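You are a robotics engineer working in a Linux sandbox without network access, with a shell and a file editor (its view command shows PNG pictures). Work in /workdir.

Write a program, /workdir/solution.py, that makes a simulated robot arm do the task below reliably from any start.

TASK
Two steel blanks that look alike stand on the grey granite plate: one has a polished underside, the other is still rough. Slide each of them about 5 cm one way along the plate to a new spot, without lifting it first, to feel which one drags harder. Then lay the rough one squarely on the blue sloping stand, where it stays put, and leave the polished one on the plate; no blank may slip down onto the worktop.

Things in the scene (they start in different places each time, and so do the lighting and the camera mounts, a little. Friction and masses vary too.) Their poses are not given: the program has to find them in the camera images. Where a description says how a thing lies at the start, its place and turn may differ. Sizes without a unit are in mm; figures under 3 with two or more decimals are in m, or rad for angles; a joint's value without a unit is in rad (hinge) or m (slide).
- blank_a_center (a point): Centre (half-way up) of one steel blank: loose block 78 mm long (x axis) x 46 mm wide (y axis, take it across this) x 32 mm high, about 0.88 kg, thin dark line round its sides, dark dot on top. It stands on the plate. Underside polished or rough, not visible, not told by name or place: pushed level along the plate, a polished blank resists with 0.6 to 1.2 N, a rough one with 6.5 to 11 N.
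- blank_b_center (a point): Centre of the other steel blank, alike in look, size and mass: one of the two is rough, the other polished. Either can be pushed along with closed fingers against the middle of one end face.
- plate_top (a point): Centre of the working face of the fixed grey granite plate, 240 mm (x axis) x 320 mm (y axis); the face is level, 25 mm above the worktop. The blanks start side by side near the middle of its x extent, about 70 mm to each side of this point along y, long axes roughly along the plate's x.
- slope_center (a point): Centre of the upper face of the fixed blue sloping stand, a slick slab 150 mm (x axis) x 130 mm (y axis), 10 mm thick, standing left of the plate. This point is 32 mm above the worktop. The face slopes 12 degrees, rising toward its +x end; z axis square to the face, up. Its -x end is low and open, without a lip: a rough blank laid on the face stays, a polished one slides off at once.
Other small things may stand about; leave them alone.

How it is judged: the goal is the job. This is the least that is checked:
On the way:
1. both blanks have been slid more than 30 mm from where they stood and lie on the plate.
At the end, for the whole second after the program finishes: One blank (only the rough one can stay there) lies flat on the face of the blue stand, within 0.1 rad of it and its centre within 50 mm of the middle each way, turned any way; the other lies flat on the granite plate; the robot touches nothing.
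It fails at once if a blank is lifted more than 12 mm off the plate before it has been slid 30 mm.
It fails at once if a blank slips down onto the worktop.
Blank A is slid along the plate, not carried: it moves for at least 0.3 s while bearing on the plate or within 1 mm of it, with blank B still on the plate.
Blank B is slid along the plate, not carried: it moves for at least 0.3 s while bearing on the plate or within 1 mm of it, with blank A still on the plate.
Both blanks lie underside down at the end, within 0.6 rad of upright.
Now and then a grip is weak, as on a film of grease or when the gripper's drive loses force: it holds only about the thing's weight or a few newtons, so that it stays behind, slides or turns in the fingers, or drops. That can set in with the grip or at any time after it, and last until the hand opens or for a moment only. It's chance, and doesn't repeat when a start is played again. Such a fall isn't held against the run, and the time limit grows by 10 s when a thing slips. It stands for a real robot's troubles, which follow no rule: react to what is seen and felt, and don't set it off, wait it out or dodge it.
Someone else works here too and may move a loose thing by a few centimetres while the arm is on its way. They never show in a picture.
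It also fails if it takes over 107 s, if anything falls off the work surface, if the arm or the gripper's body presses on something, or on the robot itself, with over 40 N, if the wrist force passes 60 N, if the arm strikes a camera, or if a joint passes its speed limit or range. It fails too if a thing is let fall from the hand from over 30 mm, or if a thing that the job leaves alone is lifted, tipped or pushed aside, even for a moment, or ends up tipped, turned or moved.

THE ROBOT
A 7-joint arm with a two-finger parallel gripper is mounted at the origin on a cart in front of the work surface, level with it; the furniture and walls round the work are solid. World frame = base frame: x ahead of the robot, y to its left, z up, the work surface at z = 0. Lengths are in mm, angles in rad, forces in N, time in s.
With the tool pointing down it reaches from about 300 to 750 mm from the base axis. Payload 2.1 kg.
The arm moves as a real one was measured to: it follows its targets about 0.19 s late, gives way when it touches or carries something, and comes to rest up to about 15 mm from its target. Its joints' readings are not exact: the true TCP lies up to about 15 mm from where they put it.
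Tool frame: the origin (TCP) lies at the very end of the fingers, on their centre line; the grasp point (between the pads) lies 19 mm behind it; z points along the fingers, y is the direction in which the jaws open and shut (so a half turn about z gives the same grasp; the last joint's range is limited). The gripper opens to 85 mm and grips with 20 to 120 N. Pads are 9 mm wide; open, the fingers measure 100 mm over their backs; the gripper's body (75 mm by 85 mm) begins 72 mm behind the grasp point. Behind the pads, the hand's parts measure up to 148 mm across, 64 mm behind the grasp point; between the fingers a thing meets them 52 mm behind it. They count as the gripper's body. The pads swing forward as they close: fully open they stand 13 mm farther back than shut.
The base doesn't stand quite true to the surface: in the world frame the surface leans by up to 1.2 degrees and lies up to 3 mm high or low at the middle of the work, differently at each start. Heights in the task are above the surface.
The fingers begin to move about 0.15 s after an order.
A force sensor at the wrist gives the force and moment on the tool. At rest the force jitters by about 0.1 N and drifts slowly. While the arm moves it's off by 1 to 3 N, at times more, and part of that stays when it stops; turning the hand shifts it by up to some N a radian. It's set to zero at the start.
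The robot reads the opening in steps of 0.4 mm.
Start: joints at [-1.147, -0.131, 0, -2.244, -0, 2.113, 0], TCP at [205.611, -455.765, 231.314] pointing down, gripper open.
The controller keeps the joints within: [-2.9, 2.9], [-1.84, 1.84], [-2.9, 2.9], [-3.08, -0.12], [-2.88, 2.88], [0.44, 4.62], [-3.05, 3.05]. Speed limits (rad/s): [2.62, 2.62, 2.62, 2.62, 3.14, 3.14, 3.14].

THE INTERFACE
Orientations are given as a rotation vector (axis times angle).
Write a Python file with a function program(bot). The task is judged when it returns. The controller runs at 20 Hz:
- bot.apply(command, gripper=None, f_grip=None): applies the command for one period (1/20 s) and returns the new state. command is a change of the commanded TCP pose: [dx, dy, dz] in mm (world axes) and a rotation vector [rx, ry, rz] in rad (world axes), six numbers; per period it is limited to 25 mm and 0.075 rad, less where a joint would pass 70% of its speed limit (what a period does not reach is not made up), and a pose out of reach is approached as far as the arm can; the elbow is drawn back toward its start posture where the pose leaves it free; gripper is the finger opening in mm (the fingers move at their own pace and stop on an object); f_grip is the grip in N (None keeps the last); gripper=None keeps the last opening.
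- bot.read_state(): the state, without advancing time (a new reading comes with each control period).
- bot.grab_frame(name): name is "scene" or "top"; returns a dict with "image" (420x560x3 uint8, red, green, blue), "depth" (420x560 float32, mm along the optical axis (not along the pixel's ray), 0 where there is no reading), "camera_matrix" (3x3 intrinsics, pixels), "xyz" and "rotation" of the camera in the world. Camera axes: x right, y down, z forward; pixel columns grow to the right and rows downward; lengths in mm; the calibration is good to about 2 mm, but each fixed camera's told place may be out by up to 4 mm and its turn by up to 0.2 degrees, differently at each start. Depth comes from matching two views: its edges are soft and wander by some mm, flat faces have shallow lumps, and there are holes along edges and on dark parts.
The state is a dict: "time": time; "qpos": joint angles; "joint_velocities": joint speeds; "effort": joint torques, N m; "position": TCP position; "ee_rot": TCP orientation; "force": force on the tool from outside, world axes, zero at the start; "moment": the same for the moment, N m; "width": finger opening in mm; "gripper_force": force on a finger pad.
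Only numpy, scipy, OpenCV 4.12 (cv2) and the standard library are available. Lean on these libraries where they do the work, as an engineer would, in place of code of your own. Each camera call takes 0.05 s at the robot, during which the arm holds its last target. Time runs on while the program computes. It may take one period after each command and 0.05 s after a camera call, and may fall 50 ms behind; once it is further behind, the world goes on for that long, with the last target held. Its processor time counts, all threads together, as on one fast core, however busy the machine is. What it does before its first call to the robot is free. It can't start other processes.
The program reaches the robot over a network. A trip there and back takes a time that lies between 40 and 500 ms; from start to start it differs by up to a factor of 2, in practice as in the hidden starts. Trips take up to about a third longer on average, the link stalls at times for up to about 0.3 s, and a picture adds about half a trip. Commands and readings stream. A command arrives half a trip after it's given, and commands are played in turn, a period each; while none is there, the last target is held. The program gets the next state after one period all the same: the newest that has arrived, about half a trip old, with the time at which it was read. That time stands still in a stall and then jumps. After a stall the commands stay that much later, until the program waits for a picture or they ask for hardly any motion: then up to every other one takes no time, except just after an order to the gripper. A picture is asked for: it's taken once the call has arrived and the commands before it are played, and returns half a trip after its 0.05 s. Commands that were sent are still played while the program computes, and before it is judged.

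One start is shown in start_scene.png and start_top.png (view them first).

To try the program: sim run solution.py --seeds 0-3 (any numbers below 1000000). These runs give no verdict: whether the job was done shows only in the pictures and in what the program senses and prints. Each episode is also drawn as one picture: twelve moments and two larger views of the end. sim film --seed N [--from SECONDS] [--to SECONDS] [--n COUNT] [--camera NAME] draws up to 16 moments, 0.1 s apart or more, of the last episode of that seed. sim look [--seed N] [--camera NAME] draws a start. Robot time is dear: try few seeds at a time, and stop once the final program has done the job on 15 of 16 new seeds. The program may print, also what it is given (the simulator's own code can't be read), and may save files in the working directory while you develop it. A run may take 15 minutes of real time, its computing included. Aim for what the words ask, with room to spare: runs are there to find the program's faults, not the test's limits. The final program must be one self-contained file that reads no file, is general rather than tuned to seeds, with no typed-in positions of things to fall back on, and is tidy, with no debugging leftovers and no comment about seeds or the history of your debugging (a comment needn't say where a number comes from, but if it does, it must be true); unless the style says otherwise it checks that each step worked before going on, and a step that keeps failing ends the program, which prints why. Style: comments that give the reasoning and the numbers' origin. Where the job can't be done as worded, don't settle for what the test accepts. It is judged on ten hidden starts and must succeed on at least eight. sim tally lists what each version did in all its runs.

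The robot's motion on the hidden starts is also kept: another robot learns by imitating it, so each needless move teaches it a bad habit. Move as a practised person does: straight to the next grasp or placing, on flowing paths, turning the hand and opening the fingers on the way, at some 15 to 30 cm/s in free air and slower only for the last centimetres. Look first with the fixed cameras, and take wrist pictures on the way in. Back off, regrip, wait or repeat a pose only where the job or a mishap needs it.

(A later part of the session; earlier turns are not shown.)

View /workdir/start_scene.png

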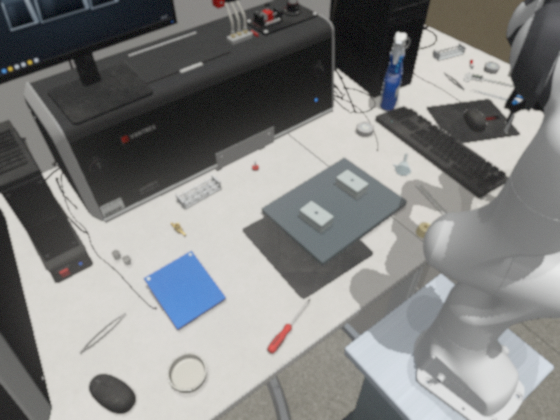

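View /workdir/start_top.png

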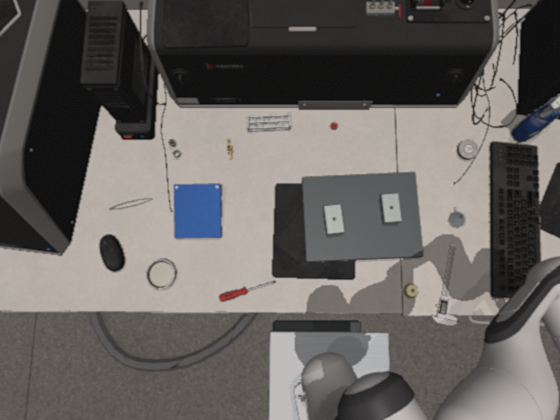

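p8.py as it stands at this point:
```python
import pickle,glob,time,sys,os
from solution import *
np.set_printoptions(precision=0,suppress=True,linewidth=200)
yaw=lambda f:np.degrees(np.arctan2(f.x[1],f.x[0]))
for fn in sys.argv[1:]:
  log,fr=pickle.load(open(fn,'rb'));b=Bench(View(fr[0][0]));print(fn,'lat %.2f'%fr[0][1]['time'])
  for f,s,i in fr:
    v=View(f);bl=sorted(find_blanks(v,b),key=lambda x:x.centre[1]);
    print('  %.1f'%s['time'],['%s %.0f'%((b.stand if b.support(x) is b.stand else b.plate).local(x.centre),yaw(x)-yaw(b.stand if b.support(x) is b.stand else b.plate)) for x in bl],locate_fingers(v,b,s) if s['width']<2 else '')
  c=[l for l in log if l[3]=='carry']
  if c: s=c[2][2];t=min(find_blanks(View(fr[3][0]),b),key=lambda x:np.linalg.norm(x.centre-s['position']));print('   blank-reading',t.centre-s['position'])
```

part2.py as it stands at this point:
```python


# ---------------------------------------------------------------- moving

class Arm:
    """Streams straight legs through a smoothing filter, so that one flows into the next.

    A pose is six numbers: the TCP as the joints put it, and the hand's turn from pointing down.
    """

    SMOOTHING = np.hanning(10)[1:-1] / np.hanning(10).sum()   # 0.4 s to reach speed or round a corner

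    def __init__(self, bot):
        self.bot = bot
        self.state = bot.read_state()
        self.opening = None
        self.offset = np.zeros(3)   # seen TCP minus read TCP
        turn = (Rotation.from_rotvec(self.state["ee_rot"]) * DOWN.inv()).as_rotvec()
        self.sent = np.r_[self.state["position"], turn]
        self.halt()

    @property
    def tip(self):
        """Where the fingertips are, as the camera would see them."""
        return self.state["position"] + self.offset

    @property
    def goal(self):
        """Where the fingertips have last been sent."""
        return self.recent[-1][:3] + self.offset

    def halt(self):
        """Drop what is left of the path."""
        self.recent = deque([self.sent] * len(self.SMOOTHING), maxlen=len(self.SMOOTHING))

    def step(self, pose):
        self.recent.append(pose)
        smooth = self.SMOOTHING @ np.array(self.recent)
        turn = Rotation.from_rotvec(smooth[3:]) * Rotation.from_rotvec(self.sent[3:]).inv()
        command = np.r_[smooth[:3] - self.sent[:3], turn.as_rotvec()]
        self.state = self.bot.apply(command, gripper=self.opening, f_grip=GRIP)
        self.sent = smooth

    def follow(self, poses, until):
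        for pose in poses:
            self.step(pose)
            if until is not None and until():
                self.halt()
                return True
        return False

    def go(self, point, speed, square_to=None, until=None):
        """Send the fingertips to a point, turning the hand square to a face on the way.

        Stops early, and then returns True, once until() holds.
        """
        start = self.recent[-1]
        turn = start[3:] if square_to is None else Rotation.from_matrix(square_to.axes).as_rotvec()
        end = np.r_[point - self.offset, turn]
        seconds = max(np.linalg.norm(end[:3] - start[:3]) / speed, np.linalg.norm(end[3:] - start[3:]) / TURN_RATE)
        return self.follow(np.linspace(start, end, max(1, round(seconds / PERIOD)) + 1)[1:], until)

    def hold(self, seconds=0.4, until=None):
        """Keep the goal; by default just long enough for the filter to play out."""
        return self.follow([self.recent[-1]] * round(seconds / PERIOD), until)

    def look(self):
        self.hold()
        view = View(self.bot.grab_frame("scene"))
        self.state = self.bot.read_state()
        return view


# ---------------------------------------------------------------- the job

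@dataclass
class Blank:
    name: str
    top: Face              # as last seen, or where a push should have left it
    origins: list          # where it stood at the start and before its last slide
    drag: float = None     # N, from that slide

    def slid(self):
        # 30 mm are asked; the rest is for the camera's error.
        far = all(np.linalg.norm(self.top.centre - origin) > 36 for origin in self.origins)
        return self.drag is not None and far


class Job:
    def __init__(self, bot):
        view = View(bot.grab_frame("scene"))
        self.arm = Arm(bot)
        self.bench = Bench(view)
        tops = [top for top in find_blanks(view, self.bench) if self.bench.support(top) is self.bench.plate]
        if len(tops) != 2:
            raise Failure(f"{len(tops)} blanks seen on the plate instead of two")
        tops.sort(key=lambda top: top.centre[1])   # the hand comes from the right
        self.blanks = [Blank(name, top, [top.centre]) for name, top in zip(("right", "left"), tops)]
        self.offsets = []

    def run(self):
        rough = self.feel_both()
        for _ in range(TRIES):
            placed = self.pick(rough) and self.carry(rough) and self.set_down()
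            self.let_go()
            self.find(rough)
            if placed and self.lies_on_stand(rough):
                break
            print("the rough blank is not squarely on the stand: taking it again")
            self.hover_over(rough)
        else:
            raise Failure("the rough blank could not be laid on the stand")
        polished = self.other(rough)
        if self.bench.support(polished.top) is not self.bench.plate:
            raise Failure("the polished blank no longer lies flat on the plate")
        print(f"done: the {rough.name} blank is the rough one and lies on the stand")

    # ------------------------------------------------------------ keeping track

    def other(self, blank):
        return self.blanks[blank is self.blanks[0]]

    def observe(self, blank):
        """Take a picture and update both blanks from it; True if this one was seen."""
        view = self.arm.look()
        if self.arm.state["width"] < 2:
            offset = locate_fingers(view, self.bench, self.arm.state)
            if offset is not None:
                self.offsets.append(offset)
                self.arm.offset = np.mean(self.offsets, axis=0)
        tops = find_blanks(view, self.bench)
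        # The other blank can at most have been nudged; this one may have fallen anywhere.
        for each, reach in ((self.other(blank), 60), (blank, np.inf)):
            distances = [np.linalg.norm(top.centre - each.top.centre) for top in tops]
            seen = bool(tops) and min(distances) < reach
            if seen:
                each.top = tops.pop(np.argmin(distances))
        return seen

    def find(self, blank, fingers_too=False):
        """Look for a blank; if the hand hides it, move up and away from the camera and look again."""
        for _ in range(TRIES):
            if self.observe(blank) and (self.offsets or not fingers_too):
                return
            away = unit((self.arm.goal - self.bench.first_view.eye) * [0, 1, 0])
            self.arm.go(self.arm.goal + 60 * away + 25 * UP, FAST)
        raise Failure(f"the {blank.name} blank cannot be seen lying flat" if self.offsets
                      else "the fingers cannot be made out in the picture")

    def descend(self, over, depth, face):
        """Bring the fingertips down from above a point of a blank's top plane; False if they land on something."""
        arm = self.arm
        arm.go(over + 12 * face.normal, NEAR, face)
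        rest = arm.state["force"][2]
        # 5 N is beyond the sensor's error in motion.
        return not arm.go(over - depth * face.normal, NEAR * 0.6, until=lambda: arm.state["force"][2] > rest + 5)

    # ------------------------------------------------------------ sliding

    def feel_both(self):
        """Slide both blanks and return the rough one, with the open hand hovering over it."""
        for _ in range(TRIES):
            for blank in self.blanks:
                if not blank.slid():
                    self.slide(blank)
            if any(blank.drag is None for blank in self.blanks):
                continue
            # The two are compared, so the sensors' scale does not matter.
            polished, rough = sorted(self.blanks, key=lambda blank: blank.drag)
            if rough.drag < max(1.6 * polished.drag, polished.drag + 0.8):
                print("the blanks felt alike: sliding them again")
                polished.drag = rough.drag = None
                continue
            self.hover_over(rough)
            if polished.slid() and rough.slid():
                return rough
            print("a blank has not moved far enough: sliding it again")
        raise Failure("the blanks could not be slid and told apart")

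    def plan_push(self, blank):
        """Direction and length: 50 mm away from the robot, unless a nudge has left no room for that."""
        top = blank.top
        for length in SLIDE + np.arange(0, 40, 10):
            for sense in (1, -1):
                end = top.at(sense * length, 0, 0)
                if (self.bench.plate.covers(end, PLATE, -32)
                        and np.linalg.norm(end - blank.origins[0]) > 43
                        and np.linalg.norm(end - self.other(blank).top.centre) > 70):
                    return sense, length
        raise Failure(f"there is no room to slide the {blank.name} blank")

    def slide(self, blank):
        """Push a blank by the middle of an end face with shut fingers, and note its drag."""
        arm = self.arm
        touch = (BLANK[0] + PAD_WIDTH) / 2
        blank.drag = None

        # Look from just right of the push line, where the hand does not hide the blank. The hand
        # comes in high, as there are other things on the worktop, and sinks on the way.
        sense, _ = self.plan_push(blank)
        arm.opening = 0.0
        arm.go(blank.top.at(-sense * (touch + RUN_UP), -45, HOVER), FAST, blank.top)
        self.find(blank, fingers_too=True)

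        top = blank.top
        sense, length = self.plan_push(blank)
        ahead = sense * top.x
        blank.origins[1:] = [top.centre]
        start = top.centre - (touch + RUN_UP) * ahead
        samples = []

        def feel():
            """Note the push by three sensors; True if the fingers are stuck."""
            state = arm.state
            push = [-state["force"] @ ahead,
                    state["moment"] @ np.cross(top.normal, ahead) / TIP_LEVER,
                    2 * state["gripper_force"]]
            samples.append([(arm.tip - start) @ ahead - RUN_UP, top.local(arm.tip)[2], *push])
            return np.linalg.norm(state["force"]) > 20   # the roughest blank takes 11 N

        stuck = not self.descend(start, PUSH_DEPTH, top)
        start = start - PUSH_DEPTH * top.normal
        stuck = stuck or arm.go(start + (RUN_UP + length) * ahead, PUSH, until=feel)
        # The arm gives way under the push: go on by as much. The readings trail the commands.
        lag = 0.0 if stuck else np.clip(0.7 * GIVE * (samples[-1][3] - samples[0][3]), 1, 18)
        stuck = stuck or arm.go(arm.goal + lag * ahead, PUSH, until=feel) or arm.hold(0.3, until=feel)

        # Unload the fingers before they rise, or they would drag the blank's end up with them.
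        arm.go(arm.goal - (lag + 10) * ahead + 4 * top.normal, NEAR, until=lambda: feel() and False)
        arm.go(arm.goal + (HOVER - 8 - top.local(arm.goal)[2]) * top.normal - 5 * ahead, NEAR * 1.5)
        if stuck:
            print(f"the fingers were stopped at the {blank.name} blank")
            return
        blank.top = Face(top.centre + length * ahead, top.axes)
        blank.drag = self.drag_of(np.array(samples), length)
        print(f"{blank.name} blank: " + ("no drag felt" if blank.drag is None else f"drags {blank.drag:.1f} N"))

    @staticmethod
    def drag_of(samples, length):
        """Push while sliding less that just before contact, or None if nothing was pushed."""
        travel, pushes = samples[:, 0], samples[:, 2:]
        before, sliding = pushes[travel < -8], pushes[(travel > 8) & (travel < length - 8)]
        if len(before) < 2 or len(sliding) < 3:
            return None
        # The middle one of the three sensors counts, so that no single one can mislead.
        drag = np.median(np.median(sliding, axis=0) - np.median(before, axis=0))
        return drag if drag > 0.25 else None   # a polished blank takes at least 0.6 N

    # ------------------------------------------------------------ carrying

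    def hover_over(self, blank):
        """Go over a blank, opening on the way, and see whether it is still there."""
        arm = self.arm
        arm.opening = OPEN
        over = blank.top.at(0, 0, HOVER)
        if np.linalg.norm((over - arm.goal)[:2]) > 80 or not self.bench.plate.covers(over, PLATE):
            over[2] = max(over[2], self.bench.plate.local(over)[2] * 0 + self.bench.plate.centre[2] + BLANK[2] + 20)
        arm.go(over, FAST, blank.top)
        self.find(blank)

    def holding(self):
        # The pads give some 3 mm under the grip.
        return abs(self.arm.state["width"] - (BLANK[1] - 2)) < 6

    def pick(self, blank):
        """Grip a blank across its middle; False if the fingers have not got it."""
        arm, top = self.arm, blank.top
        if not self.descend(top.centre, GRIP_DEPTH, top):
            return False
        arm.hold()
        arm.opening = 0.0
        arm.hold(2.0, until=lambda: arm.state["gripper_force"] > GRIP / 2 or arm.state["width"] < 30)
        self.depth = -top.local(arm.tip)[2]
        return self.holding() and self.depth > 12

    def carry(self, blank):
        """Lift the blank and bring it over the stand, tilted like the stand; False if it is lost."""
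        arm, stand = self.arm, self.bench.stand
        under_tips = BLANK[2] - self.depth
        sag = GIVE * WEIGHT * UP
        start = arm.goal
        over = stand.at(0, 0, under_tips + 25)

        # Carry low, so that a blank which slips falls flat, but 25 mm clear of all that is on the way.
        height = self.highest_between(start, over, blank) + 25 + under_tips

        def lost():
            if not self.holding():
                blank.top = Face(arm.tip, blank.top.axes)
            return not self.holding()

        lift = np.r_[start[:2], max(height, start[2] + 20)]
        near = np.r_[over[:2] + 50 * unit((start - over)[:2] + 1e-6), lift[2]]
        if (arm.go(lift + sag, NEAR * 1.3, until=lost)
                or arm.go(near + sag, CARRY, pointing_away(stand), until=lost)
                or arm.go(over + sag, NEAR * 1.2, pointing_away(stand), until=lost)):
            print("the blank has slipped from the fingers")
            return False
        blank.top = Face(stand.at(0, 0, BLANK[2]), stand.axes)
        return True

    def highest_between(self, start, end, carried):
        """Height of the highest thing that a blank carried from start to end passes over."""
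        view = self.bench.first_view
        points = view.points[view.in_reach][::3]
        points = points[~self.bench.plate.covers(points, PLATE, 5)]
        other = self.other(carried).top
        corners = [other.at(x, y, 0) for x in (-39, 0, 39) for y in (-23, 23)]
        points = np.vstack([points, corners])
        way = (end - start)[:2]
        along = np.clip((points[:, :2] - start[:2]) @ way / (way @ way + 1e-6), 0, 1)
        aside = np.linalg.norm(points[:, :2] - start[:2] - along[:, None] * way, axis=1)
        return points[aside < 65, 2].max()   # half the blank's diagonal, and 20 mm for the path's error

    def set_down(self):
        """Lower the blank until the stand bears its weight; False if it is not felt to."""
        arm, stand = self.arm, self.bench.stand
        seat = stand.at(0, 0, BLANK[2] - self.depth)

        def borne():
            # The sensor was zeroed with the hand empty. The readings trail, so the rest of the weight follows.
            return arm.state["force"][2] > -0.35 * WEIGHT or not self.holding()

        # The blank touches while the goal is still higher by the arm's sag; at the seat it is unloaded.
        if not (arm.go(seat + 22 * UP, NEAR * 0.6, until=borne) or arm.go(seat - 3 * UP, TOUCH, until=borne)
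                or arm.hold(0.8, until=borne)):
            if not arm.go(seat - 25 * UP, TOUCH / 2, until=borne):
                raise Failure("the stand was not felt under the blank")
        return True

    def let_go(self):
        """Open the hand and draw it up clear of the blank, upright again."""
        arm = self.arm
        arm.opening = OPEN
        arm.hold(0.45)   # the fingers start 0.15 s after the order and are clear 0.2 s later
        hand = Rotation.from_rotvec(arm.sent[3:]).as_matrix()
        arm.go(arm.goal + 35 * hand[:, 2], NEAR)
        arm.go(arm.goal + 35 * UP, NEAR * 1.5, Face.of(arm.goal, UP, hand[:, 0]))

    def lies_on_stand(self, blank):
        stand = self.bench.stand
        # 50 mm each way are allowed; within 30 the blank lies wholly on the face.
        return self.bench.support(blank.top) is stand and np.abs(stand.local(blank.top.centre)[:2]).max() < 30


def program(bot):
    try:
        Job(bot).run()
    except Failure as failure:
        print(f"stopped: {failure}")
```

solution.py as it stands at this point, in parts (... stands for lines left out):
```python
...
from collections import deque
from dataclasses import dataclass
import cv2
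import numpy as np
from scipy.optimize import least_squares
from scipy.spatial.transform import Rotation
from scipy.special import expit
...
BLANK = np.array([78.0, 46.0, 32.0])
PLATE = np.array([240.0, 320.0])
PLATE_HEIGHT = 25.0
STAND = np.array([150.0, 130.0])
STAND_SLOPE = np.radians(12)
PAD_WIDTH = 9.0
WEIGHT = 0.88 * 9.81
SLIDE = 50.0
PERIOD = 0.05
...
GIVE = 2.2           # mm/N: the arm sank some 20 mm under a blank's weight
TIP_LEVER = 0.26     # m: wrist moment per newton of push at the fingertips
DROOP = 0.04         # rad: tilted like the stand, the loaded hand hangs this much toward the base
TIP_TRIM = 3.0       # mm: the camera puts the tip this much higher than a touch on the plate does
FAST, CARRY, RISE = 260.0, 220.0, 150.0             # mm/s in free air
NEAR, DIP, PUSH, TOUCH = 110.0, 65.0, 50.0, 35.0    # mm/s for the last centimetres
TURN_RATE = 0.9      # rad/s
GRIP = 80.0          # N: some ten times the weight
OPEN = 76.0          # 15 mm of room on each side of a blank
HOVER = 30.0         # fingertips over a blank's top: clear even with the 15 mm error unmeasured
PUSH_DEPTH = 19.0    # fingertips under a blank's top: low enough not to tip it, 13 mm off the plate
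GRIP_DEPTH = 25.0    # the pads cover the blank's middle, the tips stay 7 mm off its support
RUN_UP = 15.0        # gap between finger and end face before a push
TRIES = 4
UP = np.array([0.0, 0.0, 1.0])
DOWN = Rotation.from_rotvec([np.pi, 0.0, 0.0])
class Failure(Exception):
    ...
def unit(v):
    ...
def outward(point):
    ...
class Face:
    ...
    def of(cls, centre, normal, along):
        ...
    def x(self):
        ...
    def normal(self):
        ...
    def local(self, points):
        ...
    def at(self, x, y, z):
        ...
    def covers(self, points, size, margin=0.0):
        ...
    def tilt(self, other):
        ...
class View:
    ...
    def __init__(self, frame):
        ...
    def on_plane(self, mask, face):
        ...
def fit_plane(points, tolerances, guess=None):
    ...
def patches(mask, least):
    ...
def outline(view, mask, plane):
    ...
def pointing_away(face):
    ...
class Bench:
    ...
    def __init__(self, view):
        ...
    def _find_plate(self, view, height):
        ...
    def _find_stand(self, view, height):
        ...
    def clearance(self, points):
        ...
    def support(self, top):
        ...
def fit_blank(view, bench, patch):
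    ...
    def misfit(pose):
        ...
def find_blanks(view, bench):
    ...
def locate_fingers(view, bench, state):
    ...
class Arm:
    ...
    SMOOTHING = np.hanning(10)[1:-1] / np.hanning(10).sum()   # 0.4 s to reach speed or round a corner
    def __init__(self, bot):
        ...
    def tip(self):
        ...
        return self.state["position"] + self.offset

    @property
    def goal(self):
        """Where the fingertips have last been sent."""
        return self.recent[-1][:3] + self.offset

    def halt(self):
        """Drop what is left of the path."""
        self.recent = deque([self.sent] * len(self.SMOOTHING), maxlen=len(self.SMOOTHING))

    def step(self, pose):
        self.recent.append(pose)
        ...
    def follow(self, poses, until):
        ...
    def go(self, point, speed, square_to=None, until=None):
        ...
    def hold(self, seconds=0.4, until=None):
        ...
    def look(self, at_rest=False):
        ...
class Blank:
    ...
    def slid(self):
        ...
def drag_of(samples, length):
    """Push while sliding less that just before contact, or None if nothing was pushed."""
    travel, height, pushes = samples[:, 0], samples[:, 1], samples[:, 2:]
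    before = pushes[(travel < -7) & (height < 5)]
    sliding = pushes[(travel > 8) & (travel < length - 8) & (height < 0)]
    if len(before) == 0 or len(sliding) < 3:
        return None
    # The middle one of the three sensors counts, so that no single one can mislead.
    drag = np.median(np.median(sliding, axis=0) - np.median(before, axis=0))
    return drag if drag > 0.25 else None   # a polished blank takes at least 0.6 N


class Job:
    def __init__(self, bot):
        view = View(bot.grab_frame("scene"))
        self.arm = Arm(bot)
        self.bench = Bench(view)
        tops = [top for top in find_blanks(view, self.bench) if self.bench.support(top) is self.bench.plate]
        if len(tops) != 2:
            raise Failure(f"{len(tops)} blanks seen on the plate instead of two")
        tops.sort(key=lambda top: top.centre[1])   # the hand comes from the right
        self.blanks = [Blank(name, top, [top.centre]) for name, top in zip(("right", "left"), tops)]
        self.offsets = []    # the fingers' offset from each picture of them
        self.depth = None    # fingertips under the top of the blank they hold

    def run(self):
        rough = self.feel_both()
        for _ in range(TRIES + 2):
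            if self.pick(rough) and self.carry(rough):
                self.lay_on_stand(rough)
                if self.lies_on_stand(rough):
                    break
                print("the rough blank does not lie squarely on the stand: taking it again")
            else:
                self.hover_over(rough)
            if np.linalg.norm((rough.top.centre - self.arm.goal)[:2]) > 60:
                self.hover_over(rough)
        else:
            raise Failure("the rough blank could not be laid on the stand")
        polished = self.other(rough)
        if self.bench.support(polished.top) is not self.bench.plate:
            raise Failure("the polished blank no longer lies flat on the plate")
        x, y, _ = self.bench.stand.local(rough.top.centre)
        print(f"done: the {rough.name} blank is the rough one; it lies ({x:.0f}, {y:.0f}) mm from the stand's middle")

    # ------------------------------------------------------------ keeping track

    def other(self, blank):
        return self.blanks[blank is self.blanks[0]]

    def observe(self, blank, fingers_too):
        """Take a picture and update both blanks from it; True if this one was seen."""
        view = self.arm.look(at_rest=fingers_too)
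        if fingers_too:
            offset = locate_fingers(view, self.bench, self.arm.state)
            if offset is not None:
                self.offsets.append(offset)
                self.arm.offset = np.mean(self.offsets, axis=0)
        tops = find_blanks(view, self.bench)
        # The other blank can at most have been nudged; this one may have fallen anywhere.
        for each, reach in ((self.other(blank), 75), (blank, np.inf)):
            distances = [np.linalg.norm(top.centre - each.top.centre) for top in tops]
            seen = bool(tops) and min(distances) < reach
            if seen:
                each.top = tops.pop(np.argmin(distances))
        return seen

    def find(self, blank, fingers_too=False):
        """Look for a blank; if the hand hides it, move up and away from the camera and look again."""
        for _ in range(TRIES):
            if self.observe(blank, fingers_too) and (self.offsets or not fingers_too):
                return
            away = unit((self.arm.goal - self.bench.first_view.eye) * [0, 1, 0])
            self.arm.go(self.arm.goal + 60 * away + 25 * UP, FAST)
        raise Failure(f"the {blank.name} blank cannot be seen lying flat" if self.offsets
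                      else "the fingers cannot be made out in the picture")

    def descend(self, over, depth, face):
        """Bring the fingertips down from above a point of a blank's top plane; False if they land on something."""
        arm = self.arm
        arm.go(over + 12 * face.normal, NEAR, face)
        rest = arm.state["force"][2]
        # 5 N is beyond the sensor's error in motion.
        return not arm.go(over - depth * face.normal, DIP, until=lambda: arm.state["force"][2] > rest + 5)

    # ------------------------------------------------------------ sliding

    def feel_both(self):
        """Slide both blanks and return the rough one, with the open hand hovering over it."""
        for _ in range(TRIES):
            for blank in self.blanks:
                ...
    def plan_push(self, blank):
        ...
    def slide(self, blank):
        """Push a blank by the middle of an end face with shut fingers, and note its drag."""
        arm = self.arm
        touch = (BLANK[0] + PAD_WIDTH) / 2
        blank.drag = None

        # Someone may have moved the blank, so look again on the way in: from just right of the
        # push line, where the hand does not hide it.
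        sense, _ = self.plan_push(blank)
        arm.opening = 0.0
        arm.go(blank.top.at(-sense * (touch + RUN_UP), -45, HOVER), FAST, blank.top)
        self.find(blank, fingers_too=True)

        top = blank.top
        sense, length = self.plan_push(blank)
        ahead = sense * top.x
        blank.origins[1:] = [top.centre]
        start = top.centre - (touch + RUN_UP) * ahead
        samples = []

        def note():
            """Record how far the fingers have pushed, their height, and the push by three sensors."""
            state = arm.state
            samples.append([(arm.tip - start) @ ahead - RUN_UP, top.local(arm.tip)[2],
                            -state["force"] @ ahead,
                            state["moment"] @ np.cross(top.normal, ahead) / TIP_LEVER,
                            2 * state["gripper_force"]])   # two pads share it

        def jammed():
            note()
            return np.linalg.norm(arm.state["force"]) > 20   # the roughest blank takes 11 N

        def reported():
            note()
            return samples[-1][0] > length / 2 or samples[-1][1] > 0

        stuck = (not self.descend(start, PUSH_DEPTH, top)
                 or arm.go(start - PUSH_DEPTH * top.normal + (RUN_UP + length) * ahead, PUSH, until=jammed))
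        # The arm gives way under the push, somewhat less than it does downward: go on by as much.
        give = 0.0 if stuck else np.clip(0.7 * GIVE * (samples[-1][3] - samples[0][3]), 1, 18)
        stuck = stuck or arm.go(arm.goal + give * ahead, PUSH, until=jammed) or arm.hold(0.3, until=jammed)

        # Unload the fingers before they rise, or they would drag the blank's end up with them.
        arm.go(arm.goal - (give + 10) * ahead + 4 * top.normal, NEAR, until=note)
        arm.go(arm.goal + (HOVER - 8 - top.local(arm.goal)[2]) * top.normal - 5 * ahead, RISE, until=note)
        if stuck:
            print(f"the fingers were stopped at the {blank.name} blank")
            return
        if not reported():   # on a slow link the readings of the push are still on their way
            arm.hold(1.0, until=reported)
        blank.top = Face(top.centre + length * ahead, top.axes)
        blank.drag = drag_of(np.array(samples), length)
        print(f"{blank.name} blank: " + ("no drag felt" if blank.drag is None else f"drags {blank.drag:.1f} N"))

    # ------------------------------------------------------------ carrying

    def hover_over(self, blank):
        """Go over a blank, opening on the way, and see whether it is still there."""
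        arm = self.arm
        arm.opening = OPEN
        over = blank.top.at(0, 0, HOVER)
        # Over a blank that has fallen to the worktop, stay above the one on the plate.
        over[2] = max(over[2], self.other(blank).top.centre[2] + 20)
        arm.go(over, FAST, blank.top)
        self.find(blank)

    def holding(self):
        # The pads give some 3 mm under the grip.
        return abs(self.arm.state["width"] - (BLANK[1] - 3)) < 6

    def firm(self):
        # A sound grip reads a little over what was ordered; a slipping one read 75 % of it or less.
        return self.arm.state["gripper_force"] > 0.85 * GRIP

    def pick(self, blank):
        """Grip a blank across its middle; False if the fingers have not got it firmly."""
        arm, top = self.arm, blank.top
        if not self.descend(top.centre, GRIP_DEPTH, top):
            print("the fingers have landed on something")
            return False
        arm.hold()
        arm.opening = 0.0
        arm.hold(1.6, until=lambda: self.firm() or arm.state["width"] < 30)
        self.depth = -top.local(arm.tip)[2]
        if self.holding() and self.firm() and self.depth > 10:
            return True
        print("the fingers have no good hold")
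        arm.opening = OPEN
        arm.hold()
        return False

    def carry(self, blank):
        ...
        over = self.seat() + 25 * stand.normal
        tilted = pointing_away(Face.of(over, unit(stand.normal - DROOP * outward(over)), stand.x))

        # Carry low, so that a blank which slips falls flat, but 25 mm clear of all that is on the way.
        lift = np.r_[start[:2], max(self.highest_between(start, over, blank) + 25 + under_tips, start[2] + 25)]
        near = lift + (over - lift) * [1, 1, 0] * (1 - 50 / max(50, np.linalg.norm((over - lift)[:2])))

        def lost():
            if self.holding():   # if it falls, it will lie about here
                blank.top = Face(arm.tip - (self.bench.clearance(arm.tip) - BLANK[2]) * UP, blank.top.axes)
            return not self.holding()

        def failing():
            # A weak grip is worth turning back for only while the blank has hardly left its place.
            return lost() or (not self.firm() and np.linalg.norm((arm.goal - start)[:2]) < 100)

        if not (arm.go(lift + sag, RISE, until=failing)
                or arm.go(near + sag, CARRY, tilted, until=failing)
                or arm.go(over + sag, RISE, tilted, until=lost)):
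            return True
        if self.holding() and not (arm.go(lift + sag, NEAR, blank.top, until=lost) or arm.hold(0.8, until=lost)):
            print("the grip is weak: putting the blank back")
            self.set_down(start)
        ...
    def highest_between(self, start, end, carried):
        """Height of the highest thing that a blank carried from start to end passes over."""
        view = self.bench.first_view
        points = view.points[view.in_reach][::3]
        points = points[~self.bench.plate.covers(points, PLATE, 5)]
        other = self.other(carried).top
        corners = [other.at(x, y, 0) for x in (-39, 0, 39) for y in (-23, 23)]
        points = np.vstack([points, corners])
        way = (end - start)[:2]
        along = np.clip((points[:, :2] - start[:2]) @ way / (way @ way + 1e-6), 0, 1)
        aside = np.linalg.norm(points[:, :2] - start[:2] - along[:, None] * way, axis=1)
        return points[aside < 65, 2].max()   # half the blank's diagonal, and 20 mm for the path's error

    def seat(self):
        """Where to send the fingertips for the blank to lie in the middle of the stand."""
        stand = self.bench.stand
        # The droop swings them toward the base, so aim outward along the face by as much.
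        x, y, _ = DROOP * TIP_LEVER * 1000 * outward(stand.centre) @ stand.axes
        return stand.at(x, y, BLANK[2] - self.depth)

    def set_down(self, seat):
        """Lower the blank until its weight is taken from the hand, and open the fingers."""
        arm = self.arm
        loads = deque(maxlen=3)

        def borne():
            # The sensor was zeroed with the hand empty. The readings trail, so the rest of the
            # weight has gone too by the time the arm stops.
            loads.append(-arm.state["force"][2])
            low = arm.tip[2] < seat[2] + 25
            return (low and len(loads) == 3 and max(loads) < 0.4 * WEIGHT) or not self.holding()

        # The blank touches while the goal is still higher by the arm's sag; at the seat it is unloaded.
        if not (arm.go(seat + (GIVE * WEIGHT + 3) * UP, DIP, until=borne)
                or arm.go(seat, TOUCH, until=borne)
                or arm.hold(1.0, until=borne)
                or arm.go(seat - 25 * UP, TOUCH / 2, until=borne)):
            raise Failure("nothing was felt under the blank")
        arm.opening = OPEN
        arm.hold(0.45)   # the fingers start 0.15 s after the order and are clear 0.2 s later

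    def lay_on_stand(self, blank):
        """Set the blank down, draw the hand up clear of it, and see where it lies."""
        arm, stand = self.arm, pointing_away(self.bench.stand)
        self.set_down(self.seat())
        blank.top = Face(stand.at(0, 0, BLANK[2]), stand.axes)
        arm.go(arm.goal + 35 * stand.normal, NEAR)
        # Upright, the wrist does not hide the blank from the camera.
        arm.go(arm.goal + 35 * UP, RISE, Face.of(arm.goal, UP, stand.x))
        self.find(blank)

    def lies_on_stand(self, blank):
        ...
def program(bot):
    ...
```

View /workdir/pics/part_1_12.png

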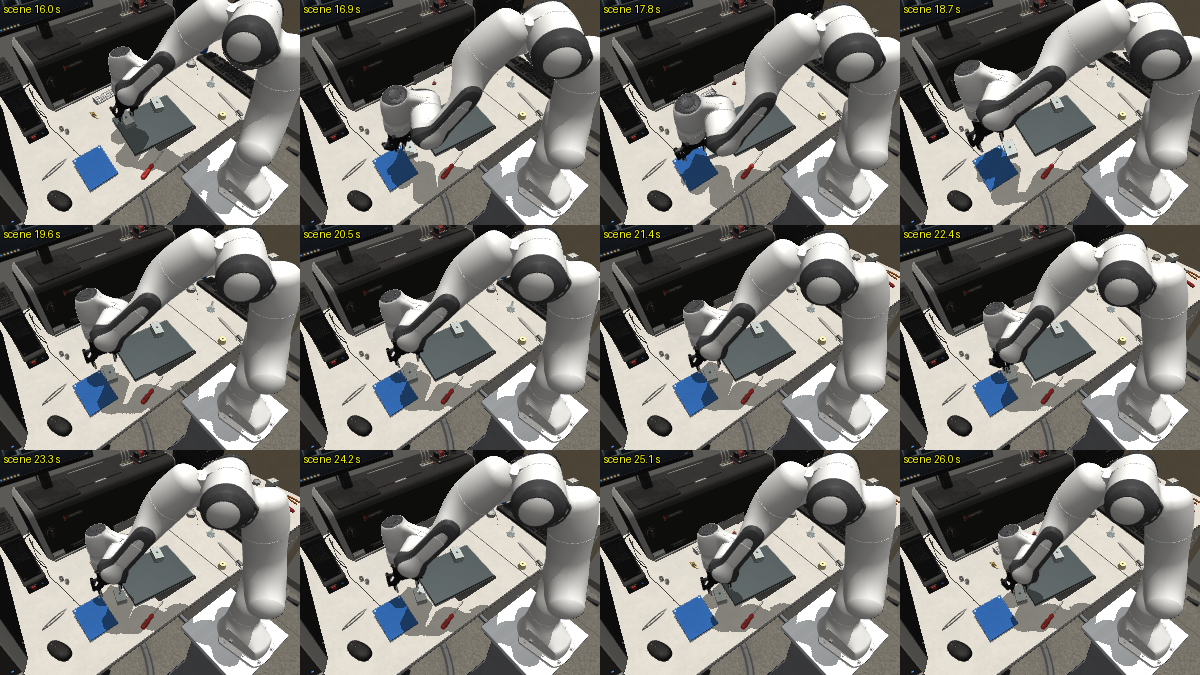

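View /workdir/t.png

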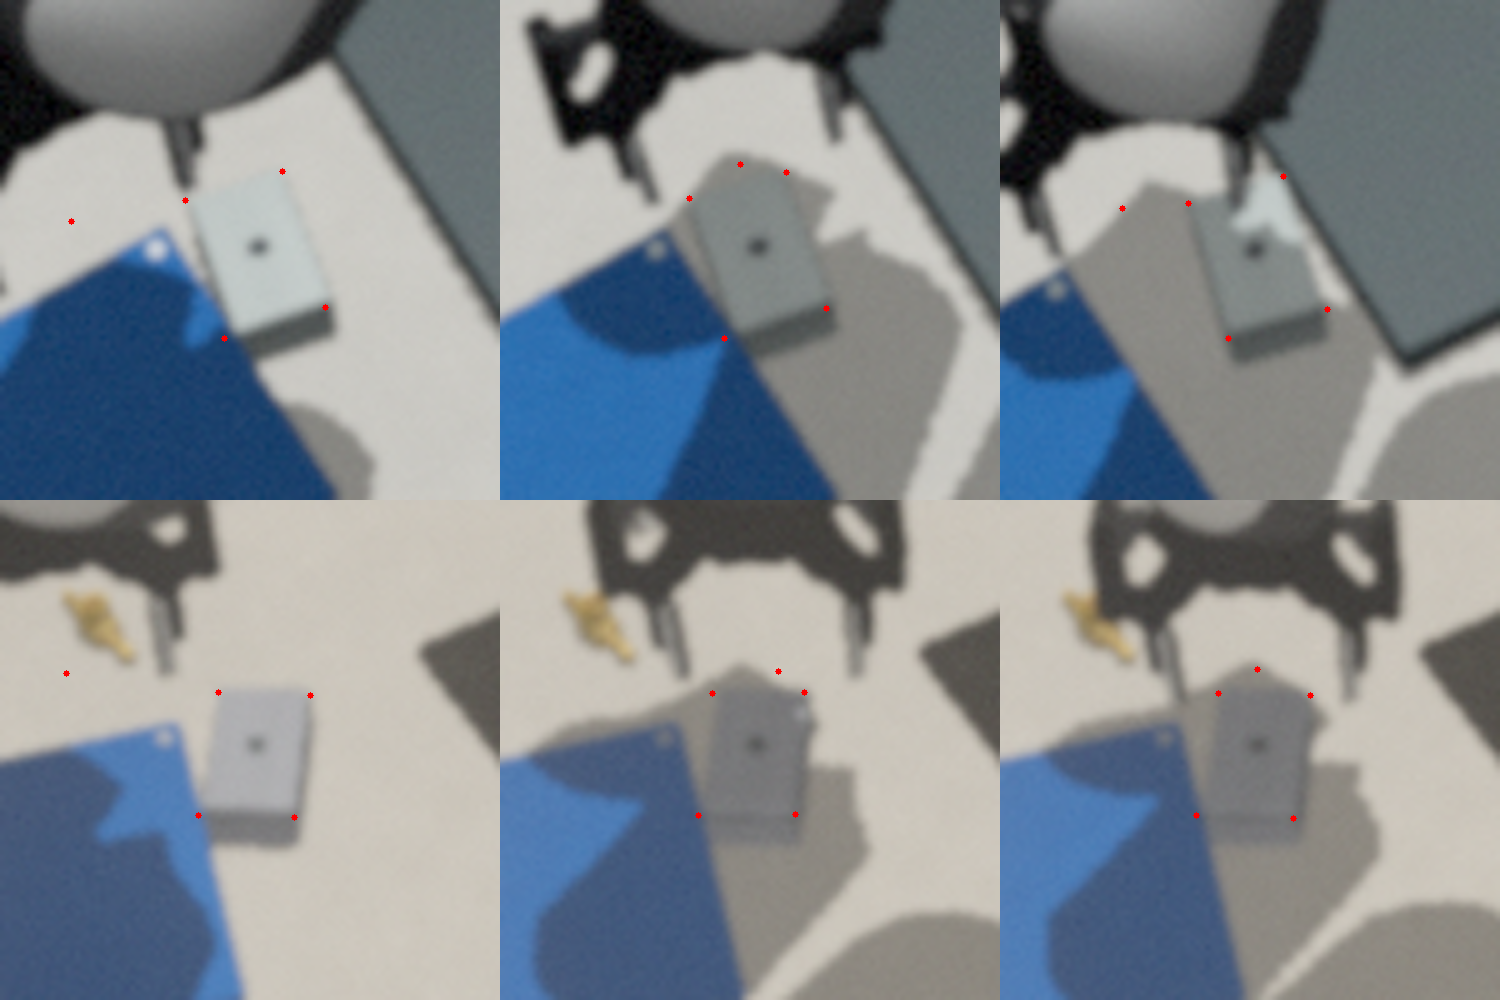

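```bash
cd /workdir; python3 - <<'E'
s=open('solution.py').read()
def rep(a,b):
    global s
    assert s.count(a)==1,a
    s=s.replace(a,b)
def between(a,b,new):
    global s
    i=s.index(a);j=s.index(b,i)
    s=s[:i]+new+s[j:]
between('        self.offsets = []','        polished = self.other(rough)','''        self.offsets = []    # (place, offset of the fingers) from each picture of them
        self.depth = None    # fingertips under the top of the blank they hold

    def run(self):
        rough = self.feel_both()
        for _ in range(TRIES + 2):
            self.make_room(rough)
            if not (self.pick(rough) and self.carry(rough) and self.lay_on_stand(rough)):
                self.hover_over(rough)
            if self.lies_on_stand(rough):
                break
            print("the rough blank is not in place: taking it again")
            if np.linalg.norm((rough.top.centre - self.arm.goal)[:2]) > 60:
                self.hover_over(rough)
        else:
            raise Failure("the rough blank could not be laid on the stand")
''')
rep('''                self.offsets.append(offset)
                self.arm.offset = np.mean(self.offsets, axis=0)
''','''                # The joints' error changes by some 10 mm from plate to stand: average only nearby ones.
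                here = self.arm.state["position"]
                self.offsets.append((here, offset))
                self.arm.offset = np.mean([o for at, o in self.offsets if np.linalg.norm(at - here) < 180], axis=0)
''')
between('    def descend(self','    # ------------------------------------------------------------ sliding','''    def obstacles(self, blank):
        """Points on all that stands round a blank: the scene at the start, with the other blank where it now is."""
        view, plate = self.bench.first_view, self.bench.plate
        points = view.points[view.in_reach]
        points = points[~plate.covers(points, PLATE) | (plate.local(points)[:, 2] < 5)]
        grid = np.mgrid[-1:1:9j, -1:1:7j, 0:0:1j].reshape(3, -1).T * BLANK / 2
        other = self.other(blank).top
        return np.vstack([points, other.centre + grid @ other.axes.T])

    def descend(self, top, over, depth):
        """Bring the fingertips down past a point level with a blank's top; False if they land on something."""
        arm = self.arm
        arm.go(over + 12 * top.normal, NEAR, top)
        return not arm.go(over - depth * top.normal, DIP, until=arm.pressing)

''')
rep('self.descend(start, PUSH_DEPTH, top)','self.descend(top, start, PUSH_DEPTH)')
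rep('''    def halt(self):''','''    def pressing(self):
        """True if the empty hand bears down on something: 6 N is beyond the sensor's error in motion."""
        return self.state["force"][2] > 6

    def halt(self):''')
between('    def hover_over','    def holding','''    def hover_over(self, blank, shut=False):
        """Go over a blank, opening on the way, and see where it now is."""
        arm = self.arm
        arm.opening = 0.0 if shut else OPEN
        over = blank.top.at(0, 0, HOVER)
        # Over a blank that has fallen to the worktop, stay above the one on the plate.
        over[2] = max(over[2], self.other(blank).top.centre[2] + 20)
        arm.go(over, FAST, blank.top)
        self.find(blank, fingers_too=shut)

    def way_out(self, blank):
        """The shortest level shift that leaves room for the fingers on both sides of a blank, or None if it has it."""
        floor = self.bench.support(blank.top) or self.bench.worktop
        frame = Face.of(blank.top.centre, floor.normal, blank.top.x)
        points = self.obstacles(blank)
        near = np.linalg.norm((points - frame.centre)[:, :2], axis=1) < 140
        points = frame.local(points[near][floor.local(points[near])[:, 2] > 10])[:, :2]

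        def room(shift):
            along, across = np.abs(points - shift).T
            if np.sum((along < BLANK[0] / 2 + 3) & (across < BLANK[1] / 2 + 3)) > 2:   # two strays may pass
                return 0.0
            # An open finger's back is 46 mm out at its tip and more higher up; 60 also covers the aim.
            return np.sort(np.r_[across[along < 20], [60] * 3])[2]

        shifts = np.mgrid[-40:41:20, -60:61:5].reshape(2, -1).T
        if room(shifts[0] * 0) >= 54:
            return None
        best = max(shifts, key=lambda shift: room(shift) - 0.1 * np.linalg.norm(shift))
        return frame.axes[:, :2] @ best if room(best) > room(best * 0) + 4 else None

    def make_room(self, blank):
        """Draw a blank that has fallen against something into the open, with shut fingertips on its top."""
        arm = self.arm
        for _ in range(2):
            shift = self.way_out(blank)
            if shift is None:
                return
            print("there is no room for the fingers: drawing the blank aside")
            top = blank.top
            arm.opening = 0.0
            arm.go(top.at(0, 0, 12), DIP, top)
            arm.hold()
            # The pads grip far better than the underside does. The arm's give sets the press at
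            # about 12 N, and the blank trails the goal by some 12 mm.
            arm.go(top.at(0, 0, -10 * GIVE), TOUCH)
            arm.go(arm.goal + shift + 12 * unit(shift), PUSH)
            arm.hold()
            blank.top = Face(top.centre + shift, top.axes)
            arm.go(blank.top.at(0, 0, 10), NEAR)
            self.hover_over(blank, shut=True)

''')
between('    def pick(self','    def carry','''    def lost(self, blank):
        """True once the blank is out of the fingers; until then, note where it would fall."""
        tip = self.arm.tip
        if self.holding():
            blank.top = Face(tip - (self.bench.clearance(tip) - BLANK[2]) * UP, blank.top.axes)
        return not self.holding()

    def pick(self, blank):
        """Grip a blank across its middle; False if the fingers have not got it firmly."""
        arm, top = self.arm, blank.top

        def depth():
            return -top.local(arm.tip)[2]

        if arm.opening != OPEN:
            arm.opening = OPEN
            arm.hold()
        # Close only when the readings show the fingers down beside the blank.
        if self.descend(top, top.centre, GRIP_DEPTH):
            arm.hold(until=arm.pressing)
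            arm.hold(1.0, until=lambda: arm.pressing() or depth() > 10)
        if depth() <= 10:
            print("the fingers have landed on something")
            return False
        arm.opening = 0.0
        arm.hold(1.6, until=lambda: self.firm() or arm.state["width"] < 30)
        self.depth = depth()
        if self.holding() and self.firm():
            return True
        print("the fingers have no good hold")
        arm.opening = OPEN
        arm.hold()
        return False

''')
between('        def lost():','        def failing','''        def lost():
            return self.lost(blank)

''')
rep('self.set_down(start)','self.set_down(blank, start)')
between('        view = self.bench.first_view\n        points = view.points[view.in_reach][::3]','        way = (end','''        points = self.obstacles(carried)
''')
rep('''    def set_down(self, seat):
        """Lower the blank until its weight is taken from the hand, and open the fingers."""''','''    def set_down(self, blank, seat):
        """Lower the blank until its weight is taken from the hand, and let go; False if it slips out first."""''')
rep('''return (low and len(loads) == 3 and max(loads) < 0.4 * WEIGHT) or not self.holding()''','''return self.lost(blank) or (low and len(loads) == 3 and max(loads) < 0.4 * WEIGHT)''')
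rep('''        arm.opening = OPEN
        arm.hold(0.45)   # the fingers start 0.15 s after the order and are clear 0.2 s later
''','''        if not self.holding():
            print("the blank has slipped from the fingers")
            return False
        arm.opening = OPEN
        arm.hold(0.45)   # the fingers start 0.15 s after the order and are clear 0.2 s later
        return True
''')
rep('''and see where it lies."""''','''and see where it lies; False if it slips out."""''')
rep('''        self.set_down(self.seat())
''','''        if not self.set_down(blank, self.seat()):
            return False
''')
rep('''Face.of(arm.goal, UP, stand.x))
        self.find(blank)
''','''Face.of(arm.goal, UP, stand.x))
        self.find(blank)
        return True
''')
open('solution.py','w').write(s)
E
mk(){ sed "s/\[105,135,165,185,240,290\]\[.*%6\]/$1/" drop.py | cat solution.py devtail.py - > devdrop$1.py; }
rm data/r*; mk 185; mk 290; mk 100
(sim run devdrop185.py --seeds 12-12; sim run devdrop290.py --seeds 10-10;  sim run devdrop100.py --seeds 14-15) | grep -v drawn; python3 p8.py data/r*
```

```text
seed 12: ran (37.03 s, 0.39 s of it while the program computed)
  peaks (forces smoothed over 0.04 s; joint_speed as a share of its limit): {'wrist_N': 20.29, 'joint_speed': 0.33}
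  printed:
    drop at 185
    right blank: drags 0.9 N
    left blank: drags 2.8 N
    the blank has slipped from the fingers
    the rough blank is not in place: taking it again
    there is no room for the fingers: drawing the blank aside
    there is no room for the fingers: drawing the blank aside
    done: the left blank is the rough one; it lies (6, -6) mm from the stand's middle
    data/r55082.pkl
1 run
seed 10: ran (38.58 s, 0.3 s of it while the program computed)
  peaks (forces smoothed over 0.04 s; joint_speed as a share of its limit): {'wrist_N': 22.18, 'joint_speed': 0.36}
  printed:
    drop at 290
    right blank: drags 1.0 N
    left blank: drags 3.6 N
    the blank has slipped from the fingers
    the rough blank is not in place: taking it again
    there is no room for the fingers: drawing the blank aside
    there is no room for the fingers: drawing the blank aside
    done: the left blank is the rough one; it lies (3, -7) mm from the stand's middle
    data/r54108.pkl
1 run
seed 14: ran (23.71 s, 0.26 s of it while the program computed)
  peaks (forces smoothed over 0.04 s; joint_speed as a share of its limit): {'wrist_N': 10.93, 'joint_speed': 0.36}
  printed:
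    drop at 100
    right blank: drags 3.6 N
    left blank: drags 0.8 N
    the blank has slipped from the fingers
    stopped: the right blank cannot be seen lying flat
    data/r54923.pkl
seed 15: ran (85.79 s, 1.27 s of it while the program computed)
  peaks (forces smoothed over 0.04 s; joint_speed as a share of its limit): {'wrist_N': 25.09, 'joint_speed': 0.35}
  printed:
    drop at 100
    right blank: drags 4.0 N
    left blank: drags 1.0 N
    the blank has slipped from the fingers
    the rough blank is not in place: taking it again
    there is no room for the fingers: drawing the blank aside
    there is no room for the fingers: drawing the blank aside
    the fingers have landed on something
    the rough blank is not in place: taking it again
    there is no room for the fingers: drawing the blank aside
    there is no room for the fingers: drawing the blank aside
    the fingers have landed on something
    the rough blank is not in place: taking it again
    there is no room for the fingers: drawing the blank aside
    there is no room for the fingers: drawing the blank aside
    the blank has slipped from the fingers
    the rough blank is not in place: taking it again
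    there is no room for the fingers: drawing the blank aside
    there is no room for the fingers: drawing the blank aside
    the fingers have landed on something
    the rough blank is not in place: taking it again
    there is no room for the fingers: drawing the blank aside
    there is no room for the fingers: drawing the blank aside
    the fingers have landed on something
    the rough blank is not in place: taking it again
    stopped: the rough blank could not be laid on the stand
    data/r52765.pkl
2 run
data/r52765.pkl lat 0.30
  0.3 ['[ -4. -61.  32.] 9', '[ 1. 63. 31.] -7'] 
  3.4 ['[ -5. -61.  32.] 10', '[ 0. 64. 32.] -6'] [-10.   7.  -1.]
  8.3 ['[ 1. 63. 32.] -8'] [-10.   4.  -4.]
  12.6 ['[ 46. -47.  31.] 10', '[52. 54. 33.] -8'] 
  18.0 ['[52. 55. 32.] -10', '[-26. 232.   7.] 23'] 
  19.2 ['[52. 55. 32.] -10', '[-28. 232.   6.] 23'] 
  23.9 ['[54. 54. 32.] -10'] [-13.   4.  -0.]
  25.4 ['[53. 54. 32.] -11', '[-27. 233.   6.] 23'] [-12.   4.  -1.]
  31.6 ['[52. 55. 32.] -10', '[ -7. 223.   6.] 23'] [-13.   6.   1.]
  34.4 ['[52. 54. 32.] -9', '[ -8. 222.   6.] 23'] 
  39.3 ['[52. 54. 32.] -9', '[  3. 220.   6.] 21'] [-12.   3.  -1.]
  43.9 ['[52. 54. 32.] -12', '[  3. 219.   5.] 20'] [-12.   5.  -0.]
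  46.6 ['[53. 54. 32.] -10', '[  3. 219.   6.] 22'] 
  51.0 ['[51. 55. 32.] -10', '[  3. 219.   5.] 20'] [-13.   4.   0.]
  55.6 ['[52. 54. 31.] -11', '[  5. 220.   6.] 19'] [-13.   6.   1.]
  60.1 ['[54. 54. 32.] -10', '[  3. 223.   6.] 22'] 
  64.7 ['[52. 55. 32.] -10', '[  4. 224.   6.] 20'] [-9.  4. -3.]
  69.4 ['[52. 54. 33.] -11', '[  3. 223.   5.] 21'] [-11.   5.  -0.]
  72.2 ['[53. 54. 33.] -10', '[  3. 223.   6.] 22'] 
  76.7 ['[52. 54. 32.] -9', '[  3. 223.   6.] 22'] [-10.   5.  -3.]
  81.4 ['[52. 54. 31.] -11', '[  2. 222.   6.] 20'] [-14.   4.   1.]
  84.2 ['[52. 55. 33.] -10', '[  3. 221.   6.] 19'] 
   blank-reading [-7.  8. 19.]
data/r54108.pkl lat 0.43
  0.4 ['[ -3. -60.  32.] 8', '[-2. 63. 30.] -4'] 
  3.5 ['[ -2. -62.  31.] 9', '[-1. 64. 31.] -7'] [-7. 18.  5.]
  8.2 ['[-1. 63. 30.] -3'] [-7. 12.  5.]
  12.6 ['[ 47. -54.  33.] 7', '[47. 63. 30.] -4'] 
  18.9 ['[ 46. -53.  31.] 7', '[-65. 358.   6.] -28'] 
  23.8 ['[ 47. -53.  31.] 8', '[-64. 356.   7.] -27'] [-11.   6.   5.]
  29.0 ['[ 48. -54.  32.] 8', '[-60. 350.   6.] -23'] [-10.   8.   3.]
  37.0 ['[ 48. -53.  31.] 8', '[ 3. -7. 31.] 2'] 
   blank-reading [-5. 16. 27.]
data/r54923.pkl lat 0.36
  0.4 ['[ -3. -68.  32.] -10', '[ 7. 70. 32.] 6'] 
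  3.4 ['[ -1. -66.  32.] -10', '[ 5. 71. 33.] 7'] [-3. 14. -1.]
  8.1 ['[ 6. 70. 32.] 6'] [-9. 16.  7.]
  12.6 ['[ 46. -76.  31.] -11', '[55. 79. 32.] 7'] 
  18.4 ['[57. 78. 31.] 4'] 
  19.5 ['[58. 79. 32.] 10'] 
  20.7 ['[56. 78. 31.] 5'] 
  21.9 ['[56. 79. 31.] 8'] 
   blank-reading [-3. 16. 25.]
data/r55082.pkl lat 0.33
  0.3 ['[ 16. -61.  31.] -9', '[-7. 65. 30.] 1'] 
  3.8 ['[ 16. -61.  32.] -10', '[-7. 65. 31.] 2'] [-11.   3.   1.]
  8.5 ['[-7. 65. 31.] 1'] [-12.   4.   5.]
  12.7 ['[ 69. -66.  32.] -11', '[47. 71. 31.] 1'] 
  18.0 ['[ 71. -67.  32.] -11', '[-30. 237.   6.] -19'] 
  22.9 ['[ 71. -68.  32.] -12', '[-29. 236.   7.] -21'] [-9.  1. -4.]
  27.8 ['[ 72. -67.  32.] -12', '[-20. 229.   6.] -15'] [-10.   2.   0.]
  35.5 ['[ 70. -65.  32.] -8', '[ 6. -6. 32.] 2'] 
   blank-reading [-8.  5. 25.]
```

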